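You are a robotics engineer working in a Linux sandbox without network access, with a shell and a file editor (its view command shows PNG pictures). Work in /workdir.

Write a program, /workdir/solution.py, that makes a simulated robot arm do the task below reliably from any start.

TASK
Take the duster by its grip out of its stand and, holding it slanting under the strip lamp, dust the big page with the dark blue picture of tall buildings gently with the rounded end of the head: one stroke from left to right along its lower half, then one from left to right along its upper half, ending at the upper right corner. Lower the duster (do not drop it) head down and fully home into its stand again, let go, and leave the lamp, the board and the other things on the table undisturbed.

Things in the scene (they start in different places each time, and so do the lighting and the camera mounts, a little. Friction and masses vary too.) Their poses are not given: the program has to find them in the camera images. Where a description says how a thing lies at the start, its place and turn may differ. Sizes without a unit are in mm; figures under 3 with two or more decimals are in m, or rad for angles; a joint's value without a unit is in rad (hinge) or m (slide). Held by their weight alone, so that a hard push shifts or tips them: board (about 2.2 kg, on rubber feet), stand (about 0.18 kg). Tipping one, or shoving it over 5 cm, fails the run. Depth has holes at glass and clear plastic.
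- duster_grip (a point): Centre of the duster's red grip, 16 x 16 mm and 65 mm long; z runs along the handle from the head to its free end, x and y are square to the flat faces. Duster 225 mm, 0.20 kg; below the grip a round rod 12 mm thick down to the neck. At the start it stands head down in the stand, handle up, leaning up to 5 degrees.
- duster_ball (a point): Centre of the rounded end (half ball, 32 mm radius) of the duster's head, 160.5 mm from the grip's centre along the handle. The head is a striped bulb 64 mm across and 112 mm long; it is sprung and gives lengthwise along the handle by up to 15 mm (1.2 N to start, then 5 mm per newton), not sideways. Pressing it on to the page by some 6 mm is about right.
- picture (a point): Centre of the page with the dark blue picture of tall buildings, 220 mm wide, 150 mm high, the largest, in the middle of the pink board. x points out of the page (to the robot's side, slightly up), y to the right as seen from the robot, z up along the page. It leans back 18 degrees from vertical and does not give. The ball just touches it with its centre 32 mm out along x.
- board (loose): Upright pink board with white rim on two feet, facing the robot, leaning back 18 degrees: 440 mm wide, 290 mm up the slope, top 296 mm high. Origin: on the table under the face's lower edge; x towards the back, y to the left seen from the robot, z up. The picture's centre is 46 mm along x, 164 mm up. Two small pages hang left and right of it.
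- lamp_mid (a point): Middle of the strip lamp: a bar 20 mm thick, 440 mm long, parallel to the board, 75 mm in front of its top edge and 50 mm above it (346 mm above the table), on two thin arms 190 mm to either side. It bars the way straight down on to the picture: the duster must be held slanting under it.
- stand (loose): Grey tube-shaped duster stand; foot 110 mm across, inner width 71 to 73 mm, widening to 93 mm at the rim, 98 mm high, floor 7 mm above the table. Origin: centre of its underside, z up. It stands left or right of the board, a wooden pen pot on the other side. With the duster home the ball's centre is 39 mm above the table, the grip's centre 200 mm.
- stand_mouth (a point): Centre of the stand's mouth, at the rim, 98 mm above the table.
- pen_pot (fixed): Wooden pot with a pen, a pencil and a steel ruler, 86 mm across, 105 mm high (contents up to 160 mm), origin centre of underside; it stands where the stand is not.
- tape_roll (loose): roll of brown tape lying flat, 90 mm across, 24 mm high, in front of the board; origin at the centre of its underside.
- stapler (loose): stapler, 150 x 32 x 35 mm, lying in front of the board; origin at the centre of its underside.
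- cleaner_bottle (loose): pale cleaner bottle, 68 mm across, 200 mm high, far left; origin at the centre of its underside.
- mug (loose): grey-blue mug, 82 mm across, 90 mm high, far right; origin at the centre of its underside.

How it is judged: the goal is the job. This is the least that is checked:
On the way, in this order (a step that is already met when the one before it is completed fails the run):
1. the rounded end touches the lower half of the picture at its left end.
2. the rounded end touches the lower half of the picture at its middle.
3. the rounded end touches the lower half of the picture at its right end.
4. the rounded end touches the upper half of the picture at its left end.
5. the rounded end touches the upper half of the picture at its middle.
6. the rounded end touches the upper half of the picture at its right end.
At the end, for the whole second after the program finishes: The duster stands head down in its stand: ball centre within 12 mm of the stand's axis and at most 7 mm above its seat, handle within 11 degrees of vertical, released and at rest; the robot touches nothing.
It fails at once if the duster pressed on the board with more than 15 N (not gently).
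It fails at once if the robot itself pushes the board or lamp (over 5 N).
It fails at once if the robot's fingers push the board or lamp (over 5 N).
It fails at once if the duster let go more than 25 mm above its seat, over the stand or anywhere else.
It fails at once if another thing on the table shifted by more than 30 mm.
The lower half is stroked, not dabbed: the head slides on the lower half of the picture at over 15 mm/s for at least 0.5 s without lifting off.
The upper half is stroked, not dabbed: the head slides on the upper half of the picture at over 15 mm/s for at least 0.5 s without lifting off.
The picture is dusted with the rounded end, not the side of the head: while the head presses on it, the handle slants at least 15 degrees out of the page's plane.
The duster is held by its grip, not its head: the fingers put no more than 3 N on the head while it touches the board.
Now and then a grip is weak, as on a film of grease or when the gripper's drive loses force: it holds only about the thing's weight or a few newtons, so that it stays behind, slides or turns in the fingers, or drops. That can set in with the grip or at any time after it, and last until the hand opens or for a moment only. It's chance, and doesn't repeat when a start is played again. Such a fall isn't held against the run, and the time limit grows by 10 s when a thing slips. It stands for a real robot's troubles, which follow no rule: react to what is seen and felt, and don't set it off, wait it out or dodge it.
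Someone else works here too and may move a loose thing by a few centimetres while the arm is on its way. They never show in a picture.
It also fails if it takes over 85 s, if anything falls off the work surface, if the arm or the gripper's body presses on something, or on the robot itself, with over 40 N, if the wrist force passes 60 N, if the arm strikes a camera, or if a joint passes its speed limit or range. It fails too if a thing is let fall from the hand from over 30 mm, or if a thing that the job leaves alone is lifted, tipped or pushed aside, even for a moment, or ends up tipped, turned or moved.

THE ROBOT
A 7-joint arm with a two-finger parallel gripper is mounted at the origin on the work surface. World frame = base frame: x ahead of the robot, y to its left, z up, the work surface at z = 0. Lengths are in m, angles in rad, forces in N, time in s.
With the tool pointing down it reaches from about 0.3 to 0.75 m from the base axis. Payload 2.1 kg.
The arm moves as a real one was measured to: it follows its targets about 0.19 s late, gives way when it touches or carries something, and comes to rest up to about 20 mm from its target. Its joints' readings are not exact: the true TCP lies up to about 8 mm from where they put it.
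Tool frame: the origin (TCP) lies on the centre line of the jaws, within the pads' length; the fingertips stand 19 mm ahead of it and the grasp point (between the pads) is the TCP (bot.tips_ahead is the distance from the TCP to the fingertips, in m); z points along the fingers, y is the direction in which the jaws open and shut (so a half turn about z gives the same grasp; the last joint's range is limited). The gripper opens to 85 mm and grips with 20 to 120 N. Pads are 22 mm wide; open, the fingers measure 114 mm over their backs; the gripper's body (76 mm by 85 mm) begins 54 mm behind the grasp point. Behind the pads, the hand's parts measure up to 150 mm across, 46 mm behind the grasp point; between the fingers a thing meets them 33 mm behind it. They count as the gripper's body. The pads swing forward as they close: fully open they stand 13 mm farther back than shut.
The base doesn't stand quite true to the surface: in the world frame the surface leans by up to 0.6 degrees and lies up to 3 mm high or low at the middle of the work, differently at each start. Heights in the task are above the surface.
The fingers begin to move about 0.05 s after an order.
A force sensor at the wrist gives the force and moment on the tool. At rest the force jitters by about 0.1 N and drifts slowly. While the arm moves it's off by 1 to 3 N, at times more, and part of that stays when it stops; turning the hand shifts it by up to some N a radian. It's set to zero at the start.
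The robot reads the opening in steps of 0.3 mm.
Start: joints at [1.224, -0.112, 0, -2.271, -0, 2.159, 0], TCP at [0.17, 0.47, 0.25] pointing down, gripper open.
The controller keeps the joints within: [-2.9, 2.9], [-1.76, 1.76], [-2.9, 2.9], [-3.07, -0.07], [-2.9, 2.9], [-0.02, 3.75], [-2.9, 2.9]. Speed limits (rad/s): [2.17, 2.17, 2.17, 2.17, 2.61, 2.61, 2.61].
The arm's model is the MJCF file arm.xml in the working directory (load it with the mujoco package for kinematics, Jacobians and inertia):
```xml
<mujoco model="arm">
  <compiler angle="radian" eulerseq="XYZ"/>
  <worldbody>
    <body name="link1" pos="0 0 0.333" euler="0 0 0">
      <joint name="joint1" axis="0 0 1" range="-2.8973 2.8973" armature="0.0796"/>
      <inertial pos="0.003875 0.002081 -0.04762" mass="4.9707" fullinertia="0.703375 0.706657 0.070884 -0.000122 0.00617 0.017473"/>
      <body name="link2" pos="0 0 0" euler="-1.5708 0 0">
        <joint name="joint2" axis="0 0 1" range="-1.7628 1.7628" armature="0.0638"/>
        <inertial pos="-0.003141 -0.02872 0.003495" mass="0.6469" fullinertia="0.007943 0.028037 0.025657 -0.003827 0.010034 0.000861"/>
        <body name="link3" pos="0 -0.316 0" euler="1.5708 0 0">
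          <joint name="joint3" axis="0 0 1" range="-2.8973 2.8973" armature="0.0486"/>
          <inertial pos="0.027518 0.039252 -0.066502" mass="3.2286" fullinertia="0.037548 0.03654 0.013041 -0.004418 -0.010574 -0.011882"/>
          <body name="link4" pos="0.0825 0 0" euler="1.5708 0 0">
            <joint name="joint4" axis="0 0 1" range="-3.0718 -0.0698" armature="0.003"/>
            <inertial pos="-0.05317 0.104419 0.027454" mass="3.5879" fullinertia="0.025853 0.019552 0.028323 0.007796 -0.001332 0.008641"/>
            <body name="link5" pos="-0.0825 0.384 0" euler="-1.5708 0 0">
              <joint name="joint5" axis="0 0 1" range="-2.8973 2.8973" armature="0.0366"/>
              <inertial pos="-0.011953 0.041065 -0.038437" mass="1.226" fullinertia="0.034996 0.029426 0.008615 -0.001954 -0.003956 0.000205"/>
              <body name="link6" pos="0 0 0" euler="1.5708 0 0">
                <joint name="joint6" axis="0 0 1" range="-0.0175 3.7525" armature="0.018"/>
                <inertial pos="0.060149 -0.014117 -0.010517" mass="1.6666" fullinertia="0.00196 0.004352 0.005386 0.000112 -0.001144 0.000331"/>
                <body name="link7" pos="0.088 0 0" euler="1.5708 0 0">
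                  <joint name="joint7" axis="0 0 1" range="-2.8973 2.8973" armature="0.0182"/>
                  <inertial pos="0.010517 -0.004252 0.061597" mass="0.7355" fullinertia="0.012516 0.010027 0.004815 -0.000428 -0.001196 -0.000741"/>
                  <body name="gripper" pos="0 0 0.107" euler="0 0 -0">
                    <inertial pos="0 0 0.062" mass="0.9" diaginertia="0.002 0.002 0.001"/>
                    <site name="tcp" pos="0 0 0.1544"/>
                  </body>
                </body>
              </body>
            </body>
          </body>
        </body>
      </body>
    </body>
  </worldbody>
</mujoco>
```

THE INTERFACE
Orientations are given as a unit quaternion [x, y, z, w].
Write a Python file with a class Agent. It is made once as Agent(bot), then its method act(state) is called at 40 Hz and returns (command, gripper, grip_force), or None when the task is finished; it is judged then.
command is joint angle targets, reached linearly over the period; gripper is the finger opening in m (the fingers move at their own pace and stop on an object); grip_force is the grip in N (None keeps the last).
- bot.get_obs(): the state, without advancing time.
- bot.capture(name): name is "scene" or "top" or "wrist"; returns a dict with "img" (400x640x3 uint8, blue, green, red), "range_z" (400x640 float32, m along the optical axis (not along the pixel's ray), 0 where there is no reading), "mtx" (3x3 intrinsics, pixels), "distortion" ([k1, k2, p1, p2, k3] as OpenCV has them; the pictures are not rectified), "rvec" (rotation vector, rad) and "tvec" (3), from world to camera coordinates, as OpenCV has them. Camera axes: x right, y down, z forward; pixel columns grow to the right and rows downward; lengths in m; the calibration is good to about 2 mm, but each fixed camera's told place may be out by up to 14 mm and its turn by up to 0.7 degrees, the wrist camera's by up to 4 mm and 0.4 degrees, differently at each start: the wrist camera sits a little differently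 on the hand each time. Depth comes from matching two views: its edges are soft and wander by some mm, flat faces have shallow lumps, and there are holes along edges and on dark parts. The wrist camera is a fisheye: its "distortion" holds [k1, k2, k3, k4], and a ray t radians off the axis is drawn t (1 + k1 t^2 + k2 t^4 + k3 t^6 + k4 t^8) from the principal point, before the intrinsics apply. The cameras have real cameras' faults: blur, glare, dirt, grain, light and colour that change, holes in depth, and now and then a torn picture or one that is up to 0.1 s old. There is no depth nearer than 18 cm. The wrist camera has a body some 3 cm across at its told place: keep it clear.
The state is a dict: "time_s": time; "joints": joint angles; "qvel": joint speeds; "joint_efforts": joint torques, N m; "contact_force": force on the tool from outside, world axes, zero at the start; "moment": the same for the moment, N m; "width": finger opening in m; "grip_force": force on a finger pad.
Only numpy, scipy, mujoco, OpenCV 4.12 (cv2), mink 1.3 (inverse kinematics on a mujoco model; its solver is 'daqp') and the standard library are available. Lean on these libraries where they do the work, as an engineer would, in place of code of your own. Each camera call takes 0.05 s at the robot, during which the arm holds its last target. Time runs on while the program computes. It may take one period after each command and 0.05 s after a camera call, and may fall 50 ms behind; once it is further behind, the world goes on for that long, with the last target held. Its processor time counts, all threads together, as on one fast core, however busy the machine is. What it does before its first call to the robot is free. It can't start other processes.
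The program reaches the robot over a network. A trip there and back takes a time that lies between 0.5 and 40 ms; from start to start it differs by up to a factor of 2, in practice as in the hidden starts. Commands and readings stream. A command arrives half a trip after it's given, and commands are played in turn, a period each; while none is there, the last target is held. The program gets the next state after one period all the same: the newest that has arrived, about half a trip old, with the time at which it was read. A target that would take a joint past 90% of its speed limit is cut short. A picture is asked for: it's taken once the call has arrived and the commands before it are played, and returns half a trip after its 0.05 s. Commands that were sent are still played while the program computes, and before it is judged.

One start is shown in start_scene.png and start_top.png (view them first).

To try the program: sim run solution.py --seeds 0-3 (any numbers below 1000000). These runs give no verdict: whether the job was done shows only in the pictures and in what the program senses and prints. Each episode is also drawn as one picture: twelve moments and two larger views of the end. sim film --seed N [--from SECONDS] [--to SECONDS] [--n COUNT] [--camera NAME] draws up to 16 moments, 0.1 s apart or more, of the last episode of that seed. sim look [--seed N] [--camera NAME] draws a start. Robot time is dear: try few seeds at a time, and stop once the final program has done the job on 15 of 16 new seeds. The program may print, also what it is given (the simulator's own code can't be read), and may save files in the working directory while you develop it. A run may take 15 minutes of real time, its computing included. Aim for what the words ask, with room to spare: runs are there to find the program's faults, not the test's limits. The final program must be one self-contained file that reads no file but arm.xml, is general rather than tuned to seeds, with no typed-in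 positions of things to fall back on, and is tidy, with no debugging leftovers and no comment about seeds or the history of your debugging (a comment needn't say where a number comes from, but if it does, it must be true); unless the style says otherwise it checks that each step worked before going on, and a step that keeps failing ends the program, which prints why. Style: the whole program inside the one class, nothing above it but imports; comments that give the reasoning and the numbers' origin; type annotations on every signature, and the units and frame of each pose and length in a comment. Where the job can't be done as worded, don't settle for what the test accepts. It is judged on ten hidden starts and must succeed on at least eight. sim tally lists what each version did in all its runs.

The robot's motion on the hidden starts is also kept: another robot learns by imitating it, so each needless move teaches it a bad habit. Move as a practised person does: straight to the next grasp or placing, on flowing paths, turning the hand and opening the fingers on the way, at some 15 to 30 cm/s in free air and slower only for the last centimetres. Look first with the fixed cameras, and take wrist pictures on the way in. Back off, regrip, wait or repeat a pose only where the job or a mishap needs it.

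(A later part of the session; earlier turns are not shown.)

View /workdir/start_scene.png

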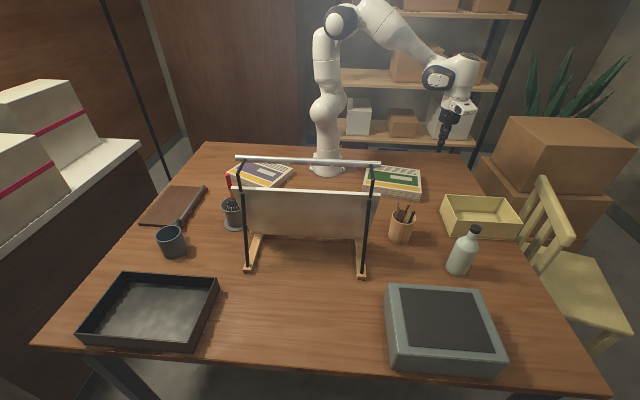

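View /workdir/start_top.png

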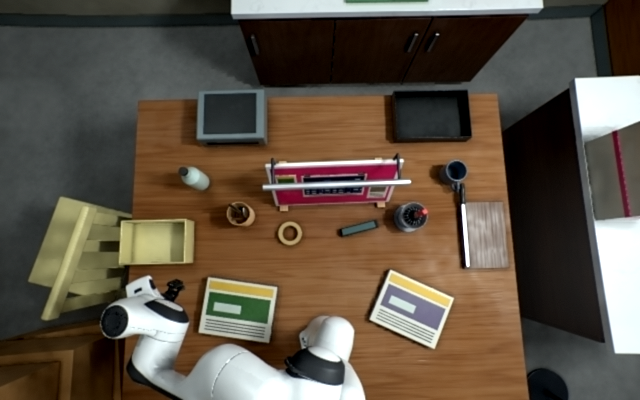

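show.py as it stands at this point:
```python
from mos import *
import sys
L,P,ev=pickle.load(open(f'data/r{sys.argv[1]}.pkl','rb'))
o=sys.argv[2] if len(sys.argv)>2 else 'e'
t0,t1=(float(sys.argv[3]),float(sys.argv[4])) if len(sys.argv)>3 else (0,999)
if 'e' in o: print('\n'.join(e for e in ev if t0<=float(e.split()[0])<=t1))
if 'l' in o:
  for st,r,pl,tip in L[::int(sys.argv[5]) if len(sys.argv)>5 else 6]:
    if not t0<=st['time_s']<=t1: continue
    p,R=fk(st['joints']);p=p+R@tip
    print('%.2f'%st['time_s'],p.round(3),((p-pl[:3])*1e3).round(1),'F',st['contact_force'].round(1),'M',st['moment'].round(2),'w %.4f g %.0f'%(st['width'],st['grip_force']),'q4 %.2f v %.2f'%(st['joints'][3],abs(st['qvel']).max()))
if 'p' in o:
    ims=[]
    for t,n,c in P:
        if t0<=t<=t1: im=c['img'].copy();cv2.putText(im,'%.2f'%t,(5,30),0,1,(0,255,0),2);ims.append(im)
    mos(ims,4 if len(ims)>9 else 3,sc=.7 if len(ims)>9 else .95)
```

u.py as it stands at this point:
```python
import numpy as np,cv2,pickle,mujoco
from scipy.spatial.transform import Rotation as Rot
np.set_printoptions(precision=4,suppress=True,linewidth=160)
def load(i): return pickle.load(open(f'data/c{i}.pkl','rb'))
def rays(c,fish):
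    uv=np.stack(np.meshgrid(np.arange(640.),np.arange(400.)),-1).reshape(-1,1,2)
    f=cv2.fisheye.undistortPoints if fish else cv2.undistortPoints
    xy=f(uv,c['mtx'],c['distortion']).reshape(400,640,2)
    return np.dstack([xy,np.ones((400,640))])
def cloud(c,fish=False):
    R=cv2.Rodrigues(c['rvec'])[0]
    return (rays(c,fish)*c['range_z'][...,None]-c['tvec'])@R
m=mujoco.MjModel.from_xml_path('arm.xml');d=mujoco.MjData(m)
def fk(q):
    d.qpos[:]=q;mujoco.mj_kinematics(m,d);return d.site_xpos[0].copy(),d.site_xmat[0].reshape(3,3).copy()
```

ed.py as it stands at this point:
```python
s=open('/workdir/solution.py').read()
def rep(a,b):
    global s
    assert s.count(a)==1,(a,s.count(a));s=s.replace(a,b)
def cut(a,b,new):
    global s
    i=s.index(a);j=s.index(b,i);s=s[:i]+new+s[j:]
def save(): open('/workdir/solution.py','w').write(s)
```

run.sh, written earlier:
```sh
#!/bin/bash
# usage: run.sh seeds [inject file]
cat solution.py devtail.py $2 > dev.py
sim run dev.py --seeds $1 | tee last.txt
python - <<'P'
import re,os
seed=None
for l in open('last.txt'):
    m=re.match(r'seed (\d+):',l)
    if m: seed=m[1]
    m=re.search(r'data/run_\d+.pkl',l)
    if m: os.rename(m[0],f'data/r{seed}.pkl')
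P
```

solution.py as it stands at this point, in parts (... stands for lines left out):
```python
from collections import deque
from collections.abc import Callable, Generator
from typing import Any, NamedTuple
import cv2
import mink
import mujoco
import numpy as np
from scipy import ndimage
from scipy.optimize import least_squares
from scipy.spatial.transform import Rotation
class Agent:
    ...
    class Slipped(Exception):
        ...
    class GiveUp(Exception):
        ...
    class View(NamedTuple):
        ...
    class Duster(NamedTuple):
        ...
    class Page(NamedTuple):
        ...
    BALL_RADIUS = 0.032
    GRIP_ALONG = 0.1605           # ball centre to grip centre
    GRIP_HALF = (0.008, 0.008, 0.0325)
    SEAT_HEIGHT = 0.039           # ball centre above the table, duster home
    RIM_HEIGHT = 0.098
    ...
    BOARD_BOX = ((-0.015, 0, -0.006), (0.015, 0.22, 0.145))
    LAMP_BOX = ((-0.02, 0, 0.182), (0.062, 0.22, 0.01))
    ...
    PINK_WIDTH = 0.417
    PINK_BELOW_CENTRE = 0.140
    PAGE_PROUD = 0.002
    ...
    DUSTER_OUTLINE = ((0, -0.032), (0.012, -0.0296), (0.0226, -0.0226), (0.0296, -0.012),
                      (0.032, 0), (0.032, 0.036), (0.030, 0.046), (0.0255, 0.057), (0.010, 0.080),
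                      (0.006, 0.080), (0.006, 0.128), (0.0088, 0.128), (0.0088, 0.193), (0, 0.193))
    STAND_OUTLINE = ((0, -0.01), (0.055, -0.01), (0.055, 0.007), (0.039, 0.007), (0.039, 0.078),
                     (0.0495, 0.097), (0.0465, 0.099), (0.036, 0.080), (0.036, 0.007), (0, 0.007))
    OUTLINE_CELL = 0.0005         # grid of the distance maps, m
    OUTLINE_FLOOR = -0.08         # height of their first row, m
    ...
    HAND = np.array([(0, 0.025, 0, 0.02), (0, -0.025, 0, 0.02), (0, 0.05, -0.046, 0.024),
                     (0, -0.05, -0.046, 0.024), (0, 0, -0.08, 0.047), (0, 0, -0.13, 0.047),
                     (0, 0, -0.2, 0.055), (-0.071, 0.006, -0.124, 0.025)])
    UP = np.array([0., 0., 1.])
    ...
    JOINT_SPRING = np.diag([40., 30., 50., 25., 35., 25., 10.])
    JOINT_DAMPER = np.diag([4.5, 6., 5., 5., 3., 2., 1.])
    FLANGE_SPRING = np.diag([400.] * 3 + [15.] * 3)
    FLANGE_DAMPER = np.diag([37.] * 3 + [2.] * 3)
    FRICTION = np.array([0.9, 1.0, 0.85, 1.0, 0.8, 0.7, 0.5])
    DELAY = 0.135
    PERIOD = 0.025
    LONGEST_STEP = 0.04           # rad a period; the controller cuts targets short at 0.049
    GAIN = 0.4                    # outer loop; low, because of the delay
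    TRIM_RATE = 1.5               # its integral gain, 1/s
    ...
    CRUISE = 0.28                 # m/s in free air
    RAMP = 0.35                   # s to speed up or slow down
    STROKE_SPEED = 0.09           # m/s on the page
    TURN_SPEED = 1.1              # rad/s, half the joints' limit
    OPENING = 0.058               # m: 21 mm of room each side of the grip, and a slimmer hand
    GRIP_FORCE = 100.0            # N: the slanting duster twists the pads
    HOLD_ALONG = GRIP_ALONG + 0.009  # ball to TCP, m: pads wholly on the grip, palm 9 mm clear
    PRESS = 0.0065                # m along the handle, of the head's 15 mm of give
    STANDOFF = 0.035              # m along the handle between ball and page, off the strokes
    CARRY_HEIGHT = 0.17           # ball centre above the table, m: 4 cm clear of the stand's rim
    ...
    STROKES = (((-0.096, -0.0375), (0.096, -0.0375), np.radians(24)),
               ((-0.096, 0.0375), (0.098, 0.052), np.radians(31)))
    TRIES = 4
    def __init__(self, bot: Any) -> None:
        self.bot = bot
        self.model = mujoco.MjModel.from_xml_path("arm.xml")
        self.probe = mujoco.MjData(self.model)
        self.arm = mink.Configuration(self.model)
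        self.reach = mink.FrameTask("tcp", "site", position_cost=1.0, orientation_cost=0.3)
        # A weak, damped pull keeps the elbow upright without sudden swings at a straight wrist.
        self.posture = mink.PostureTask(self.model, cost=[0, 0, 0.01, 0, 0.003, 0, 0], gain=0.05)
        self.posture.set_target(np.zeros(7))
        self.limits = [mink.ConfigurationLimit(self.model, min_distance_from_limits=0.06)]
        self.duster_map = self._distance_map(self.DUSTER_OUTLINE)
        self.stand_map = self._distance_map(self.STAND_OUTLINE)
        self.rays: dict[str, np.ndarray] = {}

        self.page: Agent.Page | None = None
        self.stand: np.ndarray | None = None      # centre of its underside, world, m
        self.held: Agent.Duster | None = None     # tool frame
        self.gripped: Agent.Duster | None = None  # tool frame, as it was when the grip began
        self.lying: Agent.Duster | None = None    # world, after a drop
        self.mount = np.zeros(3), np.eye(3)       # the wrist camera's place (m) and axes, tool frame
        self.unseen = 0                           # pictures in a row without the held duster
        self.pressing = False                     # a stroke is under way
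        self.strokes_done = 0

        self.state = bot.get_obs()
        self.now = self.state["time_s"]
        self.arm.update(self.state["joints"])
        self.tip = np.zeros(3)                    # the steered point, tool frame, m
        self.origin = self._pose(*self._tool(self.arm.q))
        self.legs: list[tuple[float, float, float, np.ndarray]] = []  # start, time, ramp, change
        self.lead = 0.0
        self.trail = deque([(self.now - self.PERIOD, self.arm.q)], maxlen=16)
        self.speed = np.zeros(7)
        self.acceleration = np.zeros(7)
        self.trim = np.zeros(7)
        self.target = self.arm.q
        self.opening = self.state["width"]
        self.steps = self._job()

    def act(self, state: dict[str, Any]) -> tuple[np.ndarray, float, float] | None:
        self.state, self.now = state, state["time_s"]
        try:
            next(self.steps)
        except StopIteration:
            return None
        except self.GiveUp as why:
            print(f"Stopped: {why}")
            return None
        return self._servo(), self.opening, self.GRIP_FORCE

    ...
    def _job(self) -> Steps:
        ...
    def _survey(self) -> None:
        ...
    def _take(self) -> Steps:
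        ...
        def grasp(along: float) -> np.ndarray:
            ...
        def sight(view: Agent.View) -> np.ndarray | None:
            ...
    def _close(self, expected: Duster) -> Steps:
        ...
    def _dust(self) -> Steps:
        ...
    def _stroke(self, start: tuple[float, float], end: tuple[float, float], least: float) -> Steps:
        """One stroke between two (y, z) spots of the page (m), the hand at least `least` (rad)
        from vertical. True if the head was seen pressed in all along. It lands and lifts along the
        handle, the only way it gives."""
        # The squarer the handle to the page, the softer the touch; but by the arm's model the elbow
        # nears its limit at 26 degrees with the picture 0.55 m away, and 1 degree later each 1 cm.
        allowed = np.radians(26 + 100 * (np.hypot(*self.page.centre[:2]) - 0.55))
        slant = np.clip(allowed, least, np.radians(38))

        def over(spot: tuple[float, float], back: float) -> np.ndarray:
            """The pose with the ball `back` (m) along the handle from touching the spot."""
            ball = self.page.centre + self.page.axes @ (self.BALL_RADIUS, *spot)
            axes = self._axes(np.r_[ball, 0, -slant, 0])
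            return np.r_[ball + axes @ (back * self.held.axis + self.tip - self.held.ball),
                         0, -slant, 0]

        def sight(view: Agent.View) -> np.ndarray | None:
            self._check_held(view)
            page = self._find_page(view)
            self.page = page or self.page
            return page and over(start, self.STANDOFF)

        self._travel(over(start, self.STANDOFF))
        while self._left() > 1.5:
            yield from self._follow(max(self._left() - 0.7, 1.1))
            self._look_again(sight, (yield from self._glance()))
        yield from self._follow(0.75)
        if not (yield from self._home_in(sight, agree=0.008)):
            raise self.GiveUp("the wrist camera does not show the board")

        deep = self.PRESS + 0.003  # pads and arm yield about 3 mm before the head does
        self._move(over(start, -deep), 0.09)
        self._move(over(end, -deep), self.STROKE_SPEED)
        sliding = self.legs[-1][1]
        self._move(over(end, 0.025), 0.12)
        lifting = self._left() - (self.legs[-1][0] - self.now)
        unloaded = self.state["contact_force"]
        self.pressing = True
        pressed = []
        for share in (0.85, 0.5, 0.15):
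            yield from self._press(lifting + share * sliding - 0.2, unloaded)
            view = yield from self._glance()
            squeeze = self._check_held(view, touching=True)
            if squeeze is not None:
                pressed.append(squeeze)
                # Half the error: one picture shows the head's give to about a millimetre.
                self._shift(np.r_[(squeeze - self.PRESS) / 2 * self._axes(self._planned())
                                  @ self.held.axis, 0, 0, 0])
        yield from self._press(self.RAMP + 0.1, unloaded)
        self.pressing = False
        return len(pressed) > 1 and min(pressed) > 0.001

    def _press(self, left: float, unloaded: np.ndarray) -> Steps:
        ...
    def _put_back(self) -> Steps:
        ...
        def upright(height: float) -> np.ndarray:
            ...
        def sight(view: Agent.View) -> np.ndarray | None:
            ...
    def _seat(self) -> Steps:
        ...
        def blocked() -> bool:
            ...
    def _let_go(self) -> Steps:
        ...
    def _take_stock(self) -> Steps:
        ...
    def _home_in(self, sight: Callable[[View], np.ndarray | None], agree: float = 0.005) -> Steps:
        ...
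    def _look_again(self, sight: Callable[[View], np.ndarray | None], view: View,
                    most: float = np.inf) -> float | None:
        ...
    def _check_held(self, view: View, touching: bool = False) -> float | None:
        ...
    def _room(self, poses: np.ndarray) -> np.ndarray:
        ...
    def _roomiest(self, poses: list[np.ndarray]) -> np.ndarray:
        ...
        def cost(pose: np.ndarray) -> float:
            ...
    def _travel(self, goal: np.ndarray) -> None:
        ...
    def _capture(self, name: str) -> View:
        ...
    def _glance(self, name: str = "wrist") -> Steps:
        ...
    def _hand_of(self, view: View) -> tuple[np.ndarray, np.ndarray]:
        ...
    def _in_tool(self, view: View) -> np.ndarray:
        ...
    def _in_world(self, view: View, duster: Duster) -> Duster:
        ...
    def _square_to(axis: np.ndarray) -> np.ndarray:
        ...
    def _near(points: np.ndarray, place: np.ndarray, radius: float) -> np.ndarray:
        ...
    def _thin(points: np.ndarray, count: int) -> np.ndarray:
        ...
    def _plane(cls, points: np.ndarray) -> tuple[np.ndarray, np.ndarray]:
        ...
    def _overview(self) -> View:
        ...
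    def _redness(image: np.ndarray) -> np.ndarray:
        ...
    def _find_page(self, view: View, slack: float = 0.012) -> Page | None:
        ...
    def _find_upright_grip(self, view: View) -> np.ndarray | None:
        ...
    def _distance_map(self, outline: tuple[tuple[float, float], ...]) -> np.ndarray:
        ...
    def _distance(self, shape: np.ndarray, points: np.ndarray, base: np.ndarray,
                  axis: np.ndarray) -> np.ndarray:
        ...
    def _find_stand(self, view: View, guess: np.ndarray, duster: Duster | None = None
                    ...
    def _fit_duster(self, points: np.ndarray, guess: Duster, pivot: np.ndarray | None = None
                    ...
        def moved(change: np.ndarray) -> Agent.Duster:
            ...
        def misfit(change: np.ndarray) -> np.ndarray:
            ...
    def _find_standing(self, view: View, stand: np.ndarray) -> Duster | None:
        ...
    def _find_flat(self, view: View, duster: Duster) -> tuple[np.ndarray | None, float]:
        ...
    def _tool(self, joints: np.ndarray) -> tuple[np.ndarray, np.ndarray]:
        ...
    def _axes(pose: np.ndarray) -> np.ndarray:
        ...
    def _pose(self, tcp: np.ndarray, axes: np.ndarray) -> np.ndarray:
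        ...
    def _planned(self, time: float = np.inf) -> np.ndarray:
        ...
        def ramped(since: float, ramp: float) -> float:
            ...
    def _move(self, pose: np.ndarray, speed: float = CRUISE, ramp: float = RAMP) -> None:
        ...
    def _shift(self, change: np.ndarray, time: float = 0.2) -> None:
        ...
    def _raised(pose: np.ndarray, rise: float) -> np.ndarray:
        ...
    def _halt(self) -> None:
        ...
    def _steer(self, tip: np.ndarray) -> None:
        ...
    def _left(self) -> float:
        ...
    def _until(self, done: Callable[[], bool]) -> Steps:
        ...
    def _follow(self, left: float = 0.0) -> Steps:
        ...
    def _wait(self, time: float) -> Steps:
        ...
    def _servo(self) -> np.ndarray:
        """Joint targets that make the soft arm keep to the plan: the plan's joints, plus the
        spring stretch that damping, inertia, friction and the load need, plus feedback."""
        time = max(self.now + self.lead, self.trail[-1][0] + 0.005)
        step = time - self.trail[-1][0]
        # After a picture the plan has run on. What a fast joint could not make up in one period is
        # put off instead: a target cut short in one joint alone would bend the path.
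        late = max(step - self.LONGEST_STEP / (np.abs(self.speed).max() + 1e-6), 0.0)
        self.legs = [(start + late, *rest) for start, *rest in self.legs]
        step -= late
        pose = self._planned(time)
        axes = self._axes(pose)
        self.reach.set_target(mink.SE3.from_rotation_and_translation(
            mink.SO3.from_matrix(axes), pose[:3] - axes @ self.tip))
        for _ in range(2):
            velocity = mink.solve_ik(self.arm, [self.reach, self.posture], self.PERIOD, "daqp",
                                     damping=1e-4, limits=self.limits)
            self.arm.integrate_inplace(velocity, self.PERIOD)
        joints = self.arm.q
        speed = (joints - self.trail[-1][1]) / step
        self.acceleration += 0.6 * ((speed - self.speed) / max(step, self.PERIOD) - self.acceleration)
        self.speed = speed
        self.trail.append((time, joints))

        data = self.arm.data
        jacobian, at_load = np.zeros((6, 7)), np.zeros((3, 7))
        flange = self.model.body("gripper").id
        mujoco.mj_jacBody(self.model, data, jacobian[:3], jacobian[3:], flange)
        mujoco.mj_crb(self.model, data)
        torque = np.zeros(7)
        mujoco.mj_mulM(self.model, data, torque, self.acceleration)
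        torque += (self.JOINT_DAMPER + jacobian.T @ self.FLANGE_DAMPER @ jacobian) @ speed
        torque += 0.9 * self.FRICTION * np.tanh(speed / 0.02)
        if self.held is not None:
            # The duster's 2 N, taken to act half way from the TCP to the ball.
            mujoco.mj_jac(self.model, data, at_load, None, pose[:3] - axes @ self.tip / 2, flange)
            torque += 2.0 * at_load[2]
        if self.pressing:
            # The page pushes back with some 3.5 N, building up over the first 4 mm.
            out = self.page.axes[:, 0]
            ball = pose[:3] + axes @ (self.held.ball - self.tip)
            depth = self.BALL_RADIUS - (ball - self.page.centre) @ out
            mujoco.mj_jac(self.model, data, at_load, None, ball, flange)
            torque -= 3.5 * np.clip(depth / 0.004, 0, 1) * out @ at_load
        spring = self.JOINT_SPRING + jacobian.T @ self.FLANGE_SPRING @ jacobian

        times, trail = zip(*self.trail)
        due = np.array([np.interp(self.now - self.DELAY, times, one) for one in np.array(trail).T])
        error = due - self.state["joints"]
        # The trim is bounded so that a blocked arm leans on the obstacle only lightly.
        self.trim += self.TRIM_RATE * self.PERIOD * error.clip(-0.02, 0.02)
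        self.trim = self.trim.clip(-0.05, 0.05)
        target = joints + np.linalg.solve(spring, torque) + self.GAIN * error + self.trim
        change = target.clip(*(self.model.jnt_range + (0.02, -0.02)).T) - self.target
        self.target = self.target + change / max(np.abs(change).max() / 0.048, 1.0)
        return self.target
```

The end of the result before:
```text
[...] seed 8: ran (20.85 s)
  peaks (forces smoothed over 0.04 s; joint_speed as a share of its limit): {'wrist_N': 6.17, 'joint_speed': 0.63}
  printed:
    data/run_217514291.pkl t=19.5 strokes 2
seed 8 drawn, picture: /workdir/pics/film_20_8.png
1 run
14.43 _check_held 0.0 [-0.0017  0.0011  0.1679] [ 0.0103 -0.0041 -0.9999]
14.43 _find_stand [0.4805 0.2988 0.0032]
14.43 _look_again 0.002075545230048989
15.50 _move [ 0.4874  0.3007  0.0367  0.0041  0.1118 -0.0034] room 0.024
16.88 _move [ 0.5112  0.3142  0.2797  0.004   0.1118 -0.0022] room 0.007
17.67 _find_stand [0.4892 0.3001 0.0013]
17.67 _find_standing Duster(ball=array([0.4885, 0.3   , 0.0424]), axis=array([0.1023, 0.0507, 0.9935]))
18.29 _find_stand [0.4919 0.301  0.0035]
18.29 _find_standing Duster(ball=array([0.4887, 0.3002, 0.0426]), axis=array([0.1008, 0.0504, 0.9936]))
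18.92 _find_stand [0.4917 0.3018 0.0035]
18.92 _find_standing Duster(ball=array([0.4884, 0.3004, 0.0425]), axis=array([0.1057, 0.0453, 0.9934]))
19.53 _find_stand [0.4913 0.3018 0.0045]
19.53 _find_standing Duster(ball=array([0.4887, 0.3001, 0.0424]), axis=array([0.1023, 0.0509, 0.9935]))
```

```bash
cd /workdir; python show.py 7 e 0 7; python - <<'E'
from u import *
L,P,ev=pickle.load(open('data/r7.pkl','rb'))
for st,r,pl,tip in L:
    p,R=fk(st['joints']);pc,Rc=fk(r[0])
    if 4.5<st['time_s']<5.6: print('%.3f'%st['time_s'],pl[:3].round(3),(p+R@tip).round(3),(pc+Rc@tip).round(3),r[0].round(2))
E
```

```text
0.17 _find_page [ 0.5777 -0.1298  0.1684] [-0.9539  0.0556  0.2948]
0.17 == _take
0.17 _move [0.5632 0.2669 0.3465 0.     0.     0.081 ] room 0.113
0.17 _move [0.5632 0.2669 0.2715 0.     0.     0.081 ] room 0.111
2.06 _find_stand [0.5796 0.2702 0.0084]
2.06 _find_standing Duster(ball=array([0.581 , 0.2706, 0.0493]), axis=array([-0.018 , -0.0053,  0.9998]))
2.06 _find_page [ 0.5984 -0.1237  0.1804] [-0.958   0.0393  0.2842]
2.06 _find_flat (array([0.8632, 0.5045, 0.0182]), np.float64(1.1367952157178605))
2.06 _look_again 0.017198490508492707
2.33 _find_stand [0.5791 0.2692 0.008 ]
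2.33 _find_standing Duster(ball=array([0.5801, 0.2699, 0.0489]), axis=array([-0.0123, -0.0093,  0.9999]))
2.33 _find_flat (array([0.76  , 0.6498, 0.0154]), np.float64(1.0232289925328135))
2.33 _look_again 0.001716092557151268
2.33 _move [ 0.578   0.2683  0.2184  0.0033 -0.0151  0.2728] room 0.100
2.67 _find_stand [0.5789 0.2688 0.0081]
2.67 _find_standing Duster(ball=array([0.5795, 0.2696, 0.0486]), axis=array([-0.0122, -0.0067,  0.9999]))
2.67 _find_flat (array([0.7616, 0.6478, 0.0137]), np.float64(0.7849446580017034))
2.67 _look_again 0.0007272605982192693
2.67 == _close
3.87 _move [ 0.5795  0.2696  0.1796  0.0009 -0.0139  0.2694] room 0.112
4.37 _check_held 0.0 [-0.0021  0.0016  0.1677] [ 0.0148 -0.0063 -0.9999]
4.37 == _stroke
4.37 _move [ 0.5153  0.2134  0.1805  0.0008 -0.1232  0.2155] room 0.058
4.37 _move [ 0.546  -0.023   0.1842  0.     -0.5603  0.    ] room 0.026
5.12 _check_held 0.0 [-0.002   0.0014  0.1678] [ 0.0145 -0.0045 -0.9999]
5.12 _find_page [ 0.5959 -0.1286  0.1766] [-0.9586  0.0418  0.2818]
5.12 _look_again 0.006318879687815915
5.53 _check_held 0.0 [-0.0022  0.0016  0.1677] [ 0.0163 -0.0062 -0.9998]
5.53 _find_page [ 0.5919 -0.1332  0.1767] [-0.9586  0.0403  0.2818]
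5.53 _look_again 0.005913368105690898
5.80 _check_held 0.0 [-0.0023  0.0017  0.1677] [ 0.018  -0.0074 -0.9998]
5.80 _find_page None None
5.80 _look_again None
6.07 _check_held 0.0 [-0.0021  0.0016  0.1674] [ 0.0144 -0.0059 -0.9999]
6.07 _find_page [ 0.5873 -0.1304  0.1795] [-0.9578  0.0451  0.2838]
6.07 _look_again 0.0052970194945335695
6.07 _move [ 0.5584 -0.0316  0.1435  0.     -0.5603  0.    ] room -0.007
6.07 _move [ 0.5494 -0.226   0.1441  0.     -0.5603  0.    ] room -0.007
6.07 _move [ 0.533  -0.219   0.1736  0.     -0.5603  0.    ] room 0.018
4.517 [0.579 0.27  0.117] [0.582 0.271 0.119] [0.58  0.263 0.179] [ 0.41  0.23  0.02 -1.59 -0.02  1.83 -0.25]
4.542 [0.579 0.27  0.122] [0.582 0.271 0.124] [0.58  0.263 0.184] [ 0.41  0.23  0.02 -1.58 -0.02  1.82 -0.25]
4.567 [0.579 0.27  0.127] [0.581 0.271 0.129] [0.578 0.261 0.189] [ 0.41  0.22  0.02 -1.58 -0.02  1.81 -0.25]
4.592 [0.579 0.27  0.132] [0.581 0.271 0.134] [0.573 0.258 0.192] [ 0.41  0.19  0.02 -1.6  -0.02  1.81 -0.24]
4.617 [0.579 0.27  0.137] [0.581 0.271 0.138] [0.567 0.254 0.195] [ 0.41  0.17  0.02 -1.63 -0.02  1.81 -0.24]
4.642 [0.579 0.27  0.142] [0.58  0.27  0.143] [0.559 0.249 0.194] [ 0.41  0.13  0.02 -1.68 -0.02  1.83 -0.23]
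4.667 [0.579 0.27  0.147] [0.58  0.27  0.147] [0.551 0.244 0.194] [ 0.41  0.1   0.02 -1.73 -0.02  1.85 -0.23]
4.692 [0.579 0.27  0.152] [0.58  0.27  0.152] [0.55  0.242 0.193] [ 0.41  0.07  0.02 -1.78 -0.02  1.88 -0.23]
4.717 [0.579 0.269 0.156] [0.58  0.27  0.156] [0.545 0.238 0.193] [ 0.4   0.03  0.02 -1.82 -0.02  1.91 -0.22]
4.742 [0.579 0.269 0.161] [0.58  0.27  0.161] [0.539 0.233 0.192] [ 0.4  -0.    0.02 -1.87 -0.02  1.93 -0.22]
4.767 [0.578 0.268 0.165] [0.579 0.269 0.165] [0.533 0.229 0.19 ] [ 0.4  -0.04  0.02 -1.92 -0.02  1.95 -0.22]
4.792 [0.577 0.267 0.168] [0.579 0.268 0.169] [0.527 0.224 0.189] [ 0.4  -0.07  0.01 -1.97 -0.02  1.98 -0.21]
4.817 [0.575 0.265 0.171] [0.578 0.267 0.172] [0.521 0.219 0.187] [ 0.4  -0.11  0.01 -2.02 -0.02  2.   -0.21]
4.842 [0.573 0.263 0.174] [0.576 0.266 0.175] [0.516 0.214 0.186] [ 0.4  -0.15  0.01 -2.06 -0.02  2.02 -0.2 ]
4.867 [0.57  0.261 0.176] [0.574 0.264 0.177] [0.511 0.209 0.184] [ 0.39 -0.18  0.01 -2.11 -0.02  2.05 -0.2 ]
4.892 [0.567 0.258 0.178] [0.572 0.261 0.179] [0.507 0.204 0.184] [ 0.39 -0.22  0.01 -2.16 -0.03  2.08 -0.19]
4.917 [0.563 0.255 0.179] [0.568 0.258 0.181] [0.506 0.199 0.184] [ 0.38 -0.25  0.01 -2.2  -0.03  2.1  -0.18]
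4.942 [0.559 0.252 0.179] [0.565 0.255 0.182] [0.505 0.194 0.184] [ 0.38 -0.27  0.01 -2.22 -0.03  2.12 -0.18]
4.967 [0.555 0.248 0.18 ] [0.562 0.252 0.184] [0.504 0.188 0.184] [ 0.37 -0.29  0.   -2.25 -0.03  2.13 -0.17]
4.992 [0.557 0.25  0.18 ] [0.56  0.249 0.185] [0.503 0.181 0.184] [ 0.36 -0.32 -0.   -2.28 -0.03  2.15 -0.16]
5.017 [0.543 0.238 0.18 ] [0.558 0.246 0.187] [0.498 0.171 0.177] [ 0.36 -0.34 -0.01 -2.31 -0.03  2.16 -0.16]
5.142 [0.539 0.234 0.18 ] [0.554 0.229 0.208] [0.5   0.165 0.176] [ 0.35 -0.34 -0.01 -2.32 -0.03  2.17 -0.15]
5.167 [0.535 0.23  0.18 ] [0.551 0.223 0.211] [0.502 0.159 0.175] [ 0.34 -0.35 -0.01 -2.33 -0.04  2.19 -0.15]
5.192 [0.531 0.225 0.18 ] [0.546 0.217 0.212] [0.505 0.154 0.175] [ 0.33 -0.36 -0.01 -2.35 -0.04  2.2  -0.14]
5.217 [0.528 0.221 0.18 ] [0.539 0.211 0.211] [0.508 0.148 0.175] [ 0.32 -0.37 -0.02 -2.36 -0.04  2.22 -0.13]
5.242 [0.525 0.216 0.18 ] [0.532 0.205 0.208] [0.512 0.142 0.176] [ 0.31 -0.38 -0.02 -2.38 -0.04  2.24 -0.12]
5.267 [0.523 0.21  0.181] [0.525 0.199 0.205] [0.515 0.136 0.177] [ 0.3  -0.4  -0.02 -2.4  -0.04  2.26 -0.11]
5.292 [0.521 0.205 0.181] [0.519 0.194 0.201] [0.518 0.129 0.179] [ 0.29 -0.42 -0.02 -2.42 -0.05  2.28 -0.1 ]
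5.317 [0.52  0.199 0.181] [0.514 0.189 0.196] [0.52  0.122 0.18 ] [ 0.27 -0.44 -0.03 -2.44 -0.05  2.3  -0.09]
5.342 [0.52  0.193 0.181] [0.51  0.183 0.192] [0.521 0.115 0.182] [ 0.26 -0.46 -0.03 -2.47 -0.05  2.32 -0.08]
5.367 [0.519 0.186 0.181] [0.507 0.178 0.187] [0.523 0.108 0.185] [ 0.25 -0.48 -0.03 -2.49 -0.05  2.34 -0.07]
5.392 [0.52  0.179 0.181] [0.506 0.173 0.183] [0.525 0.1   0.187] [ 0.24 -0.5  -0.03 -2.51 -0.06  2.36 -0.06]
5.417 [0.52  0.18  0.181] [0.507 0.168 0.179] [0.527 0.089 0.189] [ 0.22 -0.53 -0.04 -2.54 -0.06  2.39 -0.04]
5.442 [0.522 0.154 0.18 ] [0.508 0.162 0.176] [0.526 0.076 0.193] [ 0.2  -0.57 -0.04 -2.58 -0.07  2.41 -0.03]
5.558 [0.523 0.147 0.18 ] [0.521 0.132 0.168] [0.528 0.07  0.194] [ 0.18 -0.57 -0.03 -2.58 -0.07  2.42 -0.02]
5.583 [0.523 0.139 0.179] [0.524 0.125 0.168] [0.528 0.065 0.195] [ 0.17 -0.59 -0.04 -2.6  -0.07  2.43 -0.02]
Traceback (most recent call last):
  File "<stdin>", line 4, in <module>
TypeError: 'NoneType' object is not subscriptable
```

```bash
cd /workdir; python - <<'E'
from ed import *
cut("        # After a picture the plan has run on.","        pose = self._planned(time)","""        # The plan is slowed where it would run a joint fast, and put off where a joint could not
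        # make up for a picture in one period: a target cut short in one joint would bend the path.
        fastest = np.abs(self.rate).max() + 1e-6
        pace = min(self.TURN_SPEED / fastest, 1.0)
        advance = min(pace * step, self.LONGEST_STEP / fastest)
        self.legs = [(start + step - advance, *rest) for start, *rest in self.legs]
""")
rep("""        speed = (joints - self.trail[-1][1]) / step
""","""        self.rate = (joints - self.trail[-1][1]) / advance
        speed = pace * self.rate
""")
rep("""        self.speed = np.zeros(7)
""","""        self.rate = np.zeros(7)                   # joint speeds that the plan asks for, rad/s
        self.speed = np.zeros(7)                  # the same, paced
""")
rep("deep = self.PRESS + 0.003  # pads and arm yield about 3 mm","deep = self.PRESS + 0.001  # pads and arm yield a little")
rep("""# Half the error: one picture shows the head's give to about a millimetre.
                self._shift(np.r_[(squeeze - self.PRESS) / 2 *""","""# Most of the error: one picture shows the head's give to about a millimetre.
                self._shift(np.r_[0.7 * (squeeze - self.PRESS) *""")
rep("self._servo(), self.opening, self.GRIP_FORCE","self._servo(), self.opening, self.force")
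rep("""        self.steps =""","""        self.force = self.GRIP_FORCE
        self.steps =""")
save()
E
cat > inj_piv.py <<'E'
def _d(s):
    def idle(T):
        e=s.now+T
        while s.now<e: yield
    def meas():
        v=yield from s._glance();X=s._in_tool(v);best=None
        for th in np.radians(np.arange(-60,20,4)):
            ax=-np.array([np.sin(th),0,np.cos(th)]);du=s.Duster(-ax*.1695,ax);n=(abs(s._distance(s.duster_map,X[::4],*du))<.004).sum()
            if best is None or n>best[0]: best=(n,np.degrees(th))
        s.say('cmd',s.opening,'w',s.state['width'],'g',round(s.state['grip_force'],1),best)
    c=s.page.centre
    s._travel(np.r_[c[0]-.07,c[1],.12,0,-.66,0]);yield from s._follow()
    yield from meas();s.force=20.
    yield from idle(.8);yield from meas()
    for w in np.arange(.012,.0185,.0004):
        s.opening=w;yield from idle(.2);yield from meas()
        if s.state['grip_force']<.3: break
    s.opening=.05;s.held=None;yield from idle(1.5);yield from s._glance();yield from s._glance('top')
    raise s.GiveUp('test')
Agent._dust=_d
E
./run.sh 6-6 inj_piv.py;python show.py 6 ep 4 99
```

View /workdir/m.png

```text
seed 6: ran (13.21 s)
  peaks (forces smoothed over 0.04 s; joint_speed as a share of its limit): {'wrist_N': 4.0, 'joint_speed': 0.58}
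  printed:
    Stopped: test
    data/run_217659372.pkl t=11.9 strokes 0
seed 6 drawn, picture: /workdir/pics/film_21_6.png
1 run
4.09 _check_held 0.0 [-0.0019 -0.0011  0.1696] [ 0.0126  0.0049 -0.9999]
4.09 _move [ 0.6292 -0.0159  0.12    0.     -0.66    0.    ] room 0.018
5.90 cmd 0.0 w 0.014617000000000002 g 97.7 (np.int64(739), np.float64(-4.0))
6.80 cmd 0.0 w 0.014617000000000002 g 97.7 (np.int64(734), np.float64(-4.0))
7.11 cmd 0.012 w 0.014617000000000002 g 97.7 (np.int64(730), np.float64(-4.0))
7.42 cmd 0.0124 w 0.014617000000000002 g 97.7 (np.int64(707), np.float64(-4.0))
7.72 cmd 0.012799999999999999 w 0.014617000000000002 g 97.7 (np.int64(725), np.float64(-4.0))
8.05 cmd 0.013199999999999998 w 0.014617000000000002 g 97.7 (np.int64(734), np.float64(-4.0))
8.36 cmd 0.013599999999999998 w 0.014617000000000002 g 97.7 (np.int64(726), np.float64(-4.0))
8.67 cmd 0.013999999999999997 w 0.014617000000000002 g 97.7 (np.int64(731), np.float64(-4.0))
8.97 cmd 0.014399999999999996 w 0.014928 g 95.0 (np.int64(734), np.float64(-4.0))
9.28 cmd 0.014799999999999995 w 0.015239 g 71.4 (np.int64(732), np.float64(-4.0))
9.58 cmd 0.015199999999999995 w 0.015239 g 47.7 (np.int64(734), np.float64(-4.0))
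9.88 cmd 0.015599999999999994 w 0.015550000000000001 g 23.8 (np.int64(731), np.float64(-4.0))
10.19 cmd 0.015999999999999993 w 0.015861 g 0.0 (np.int64(196), np.float64(8.0))
```

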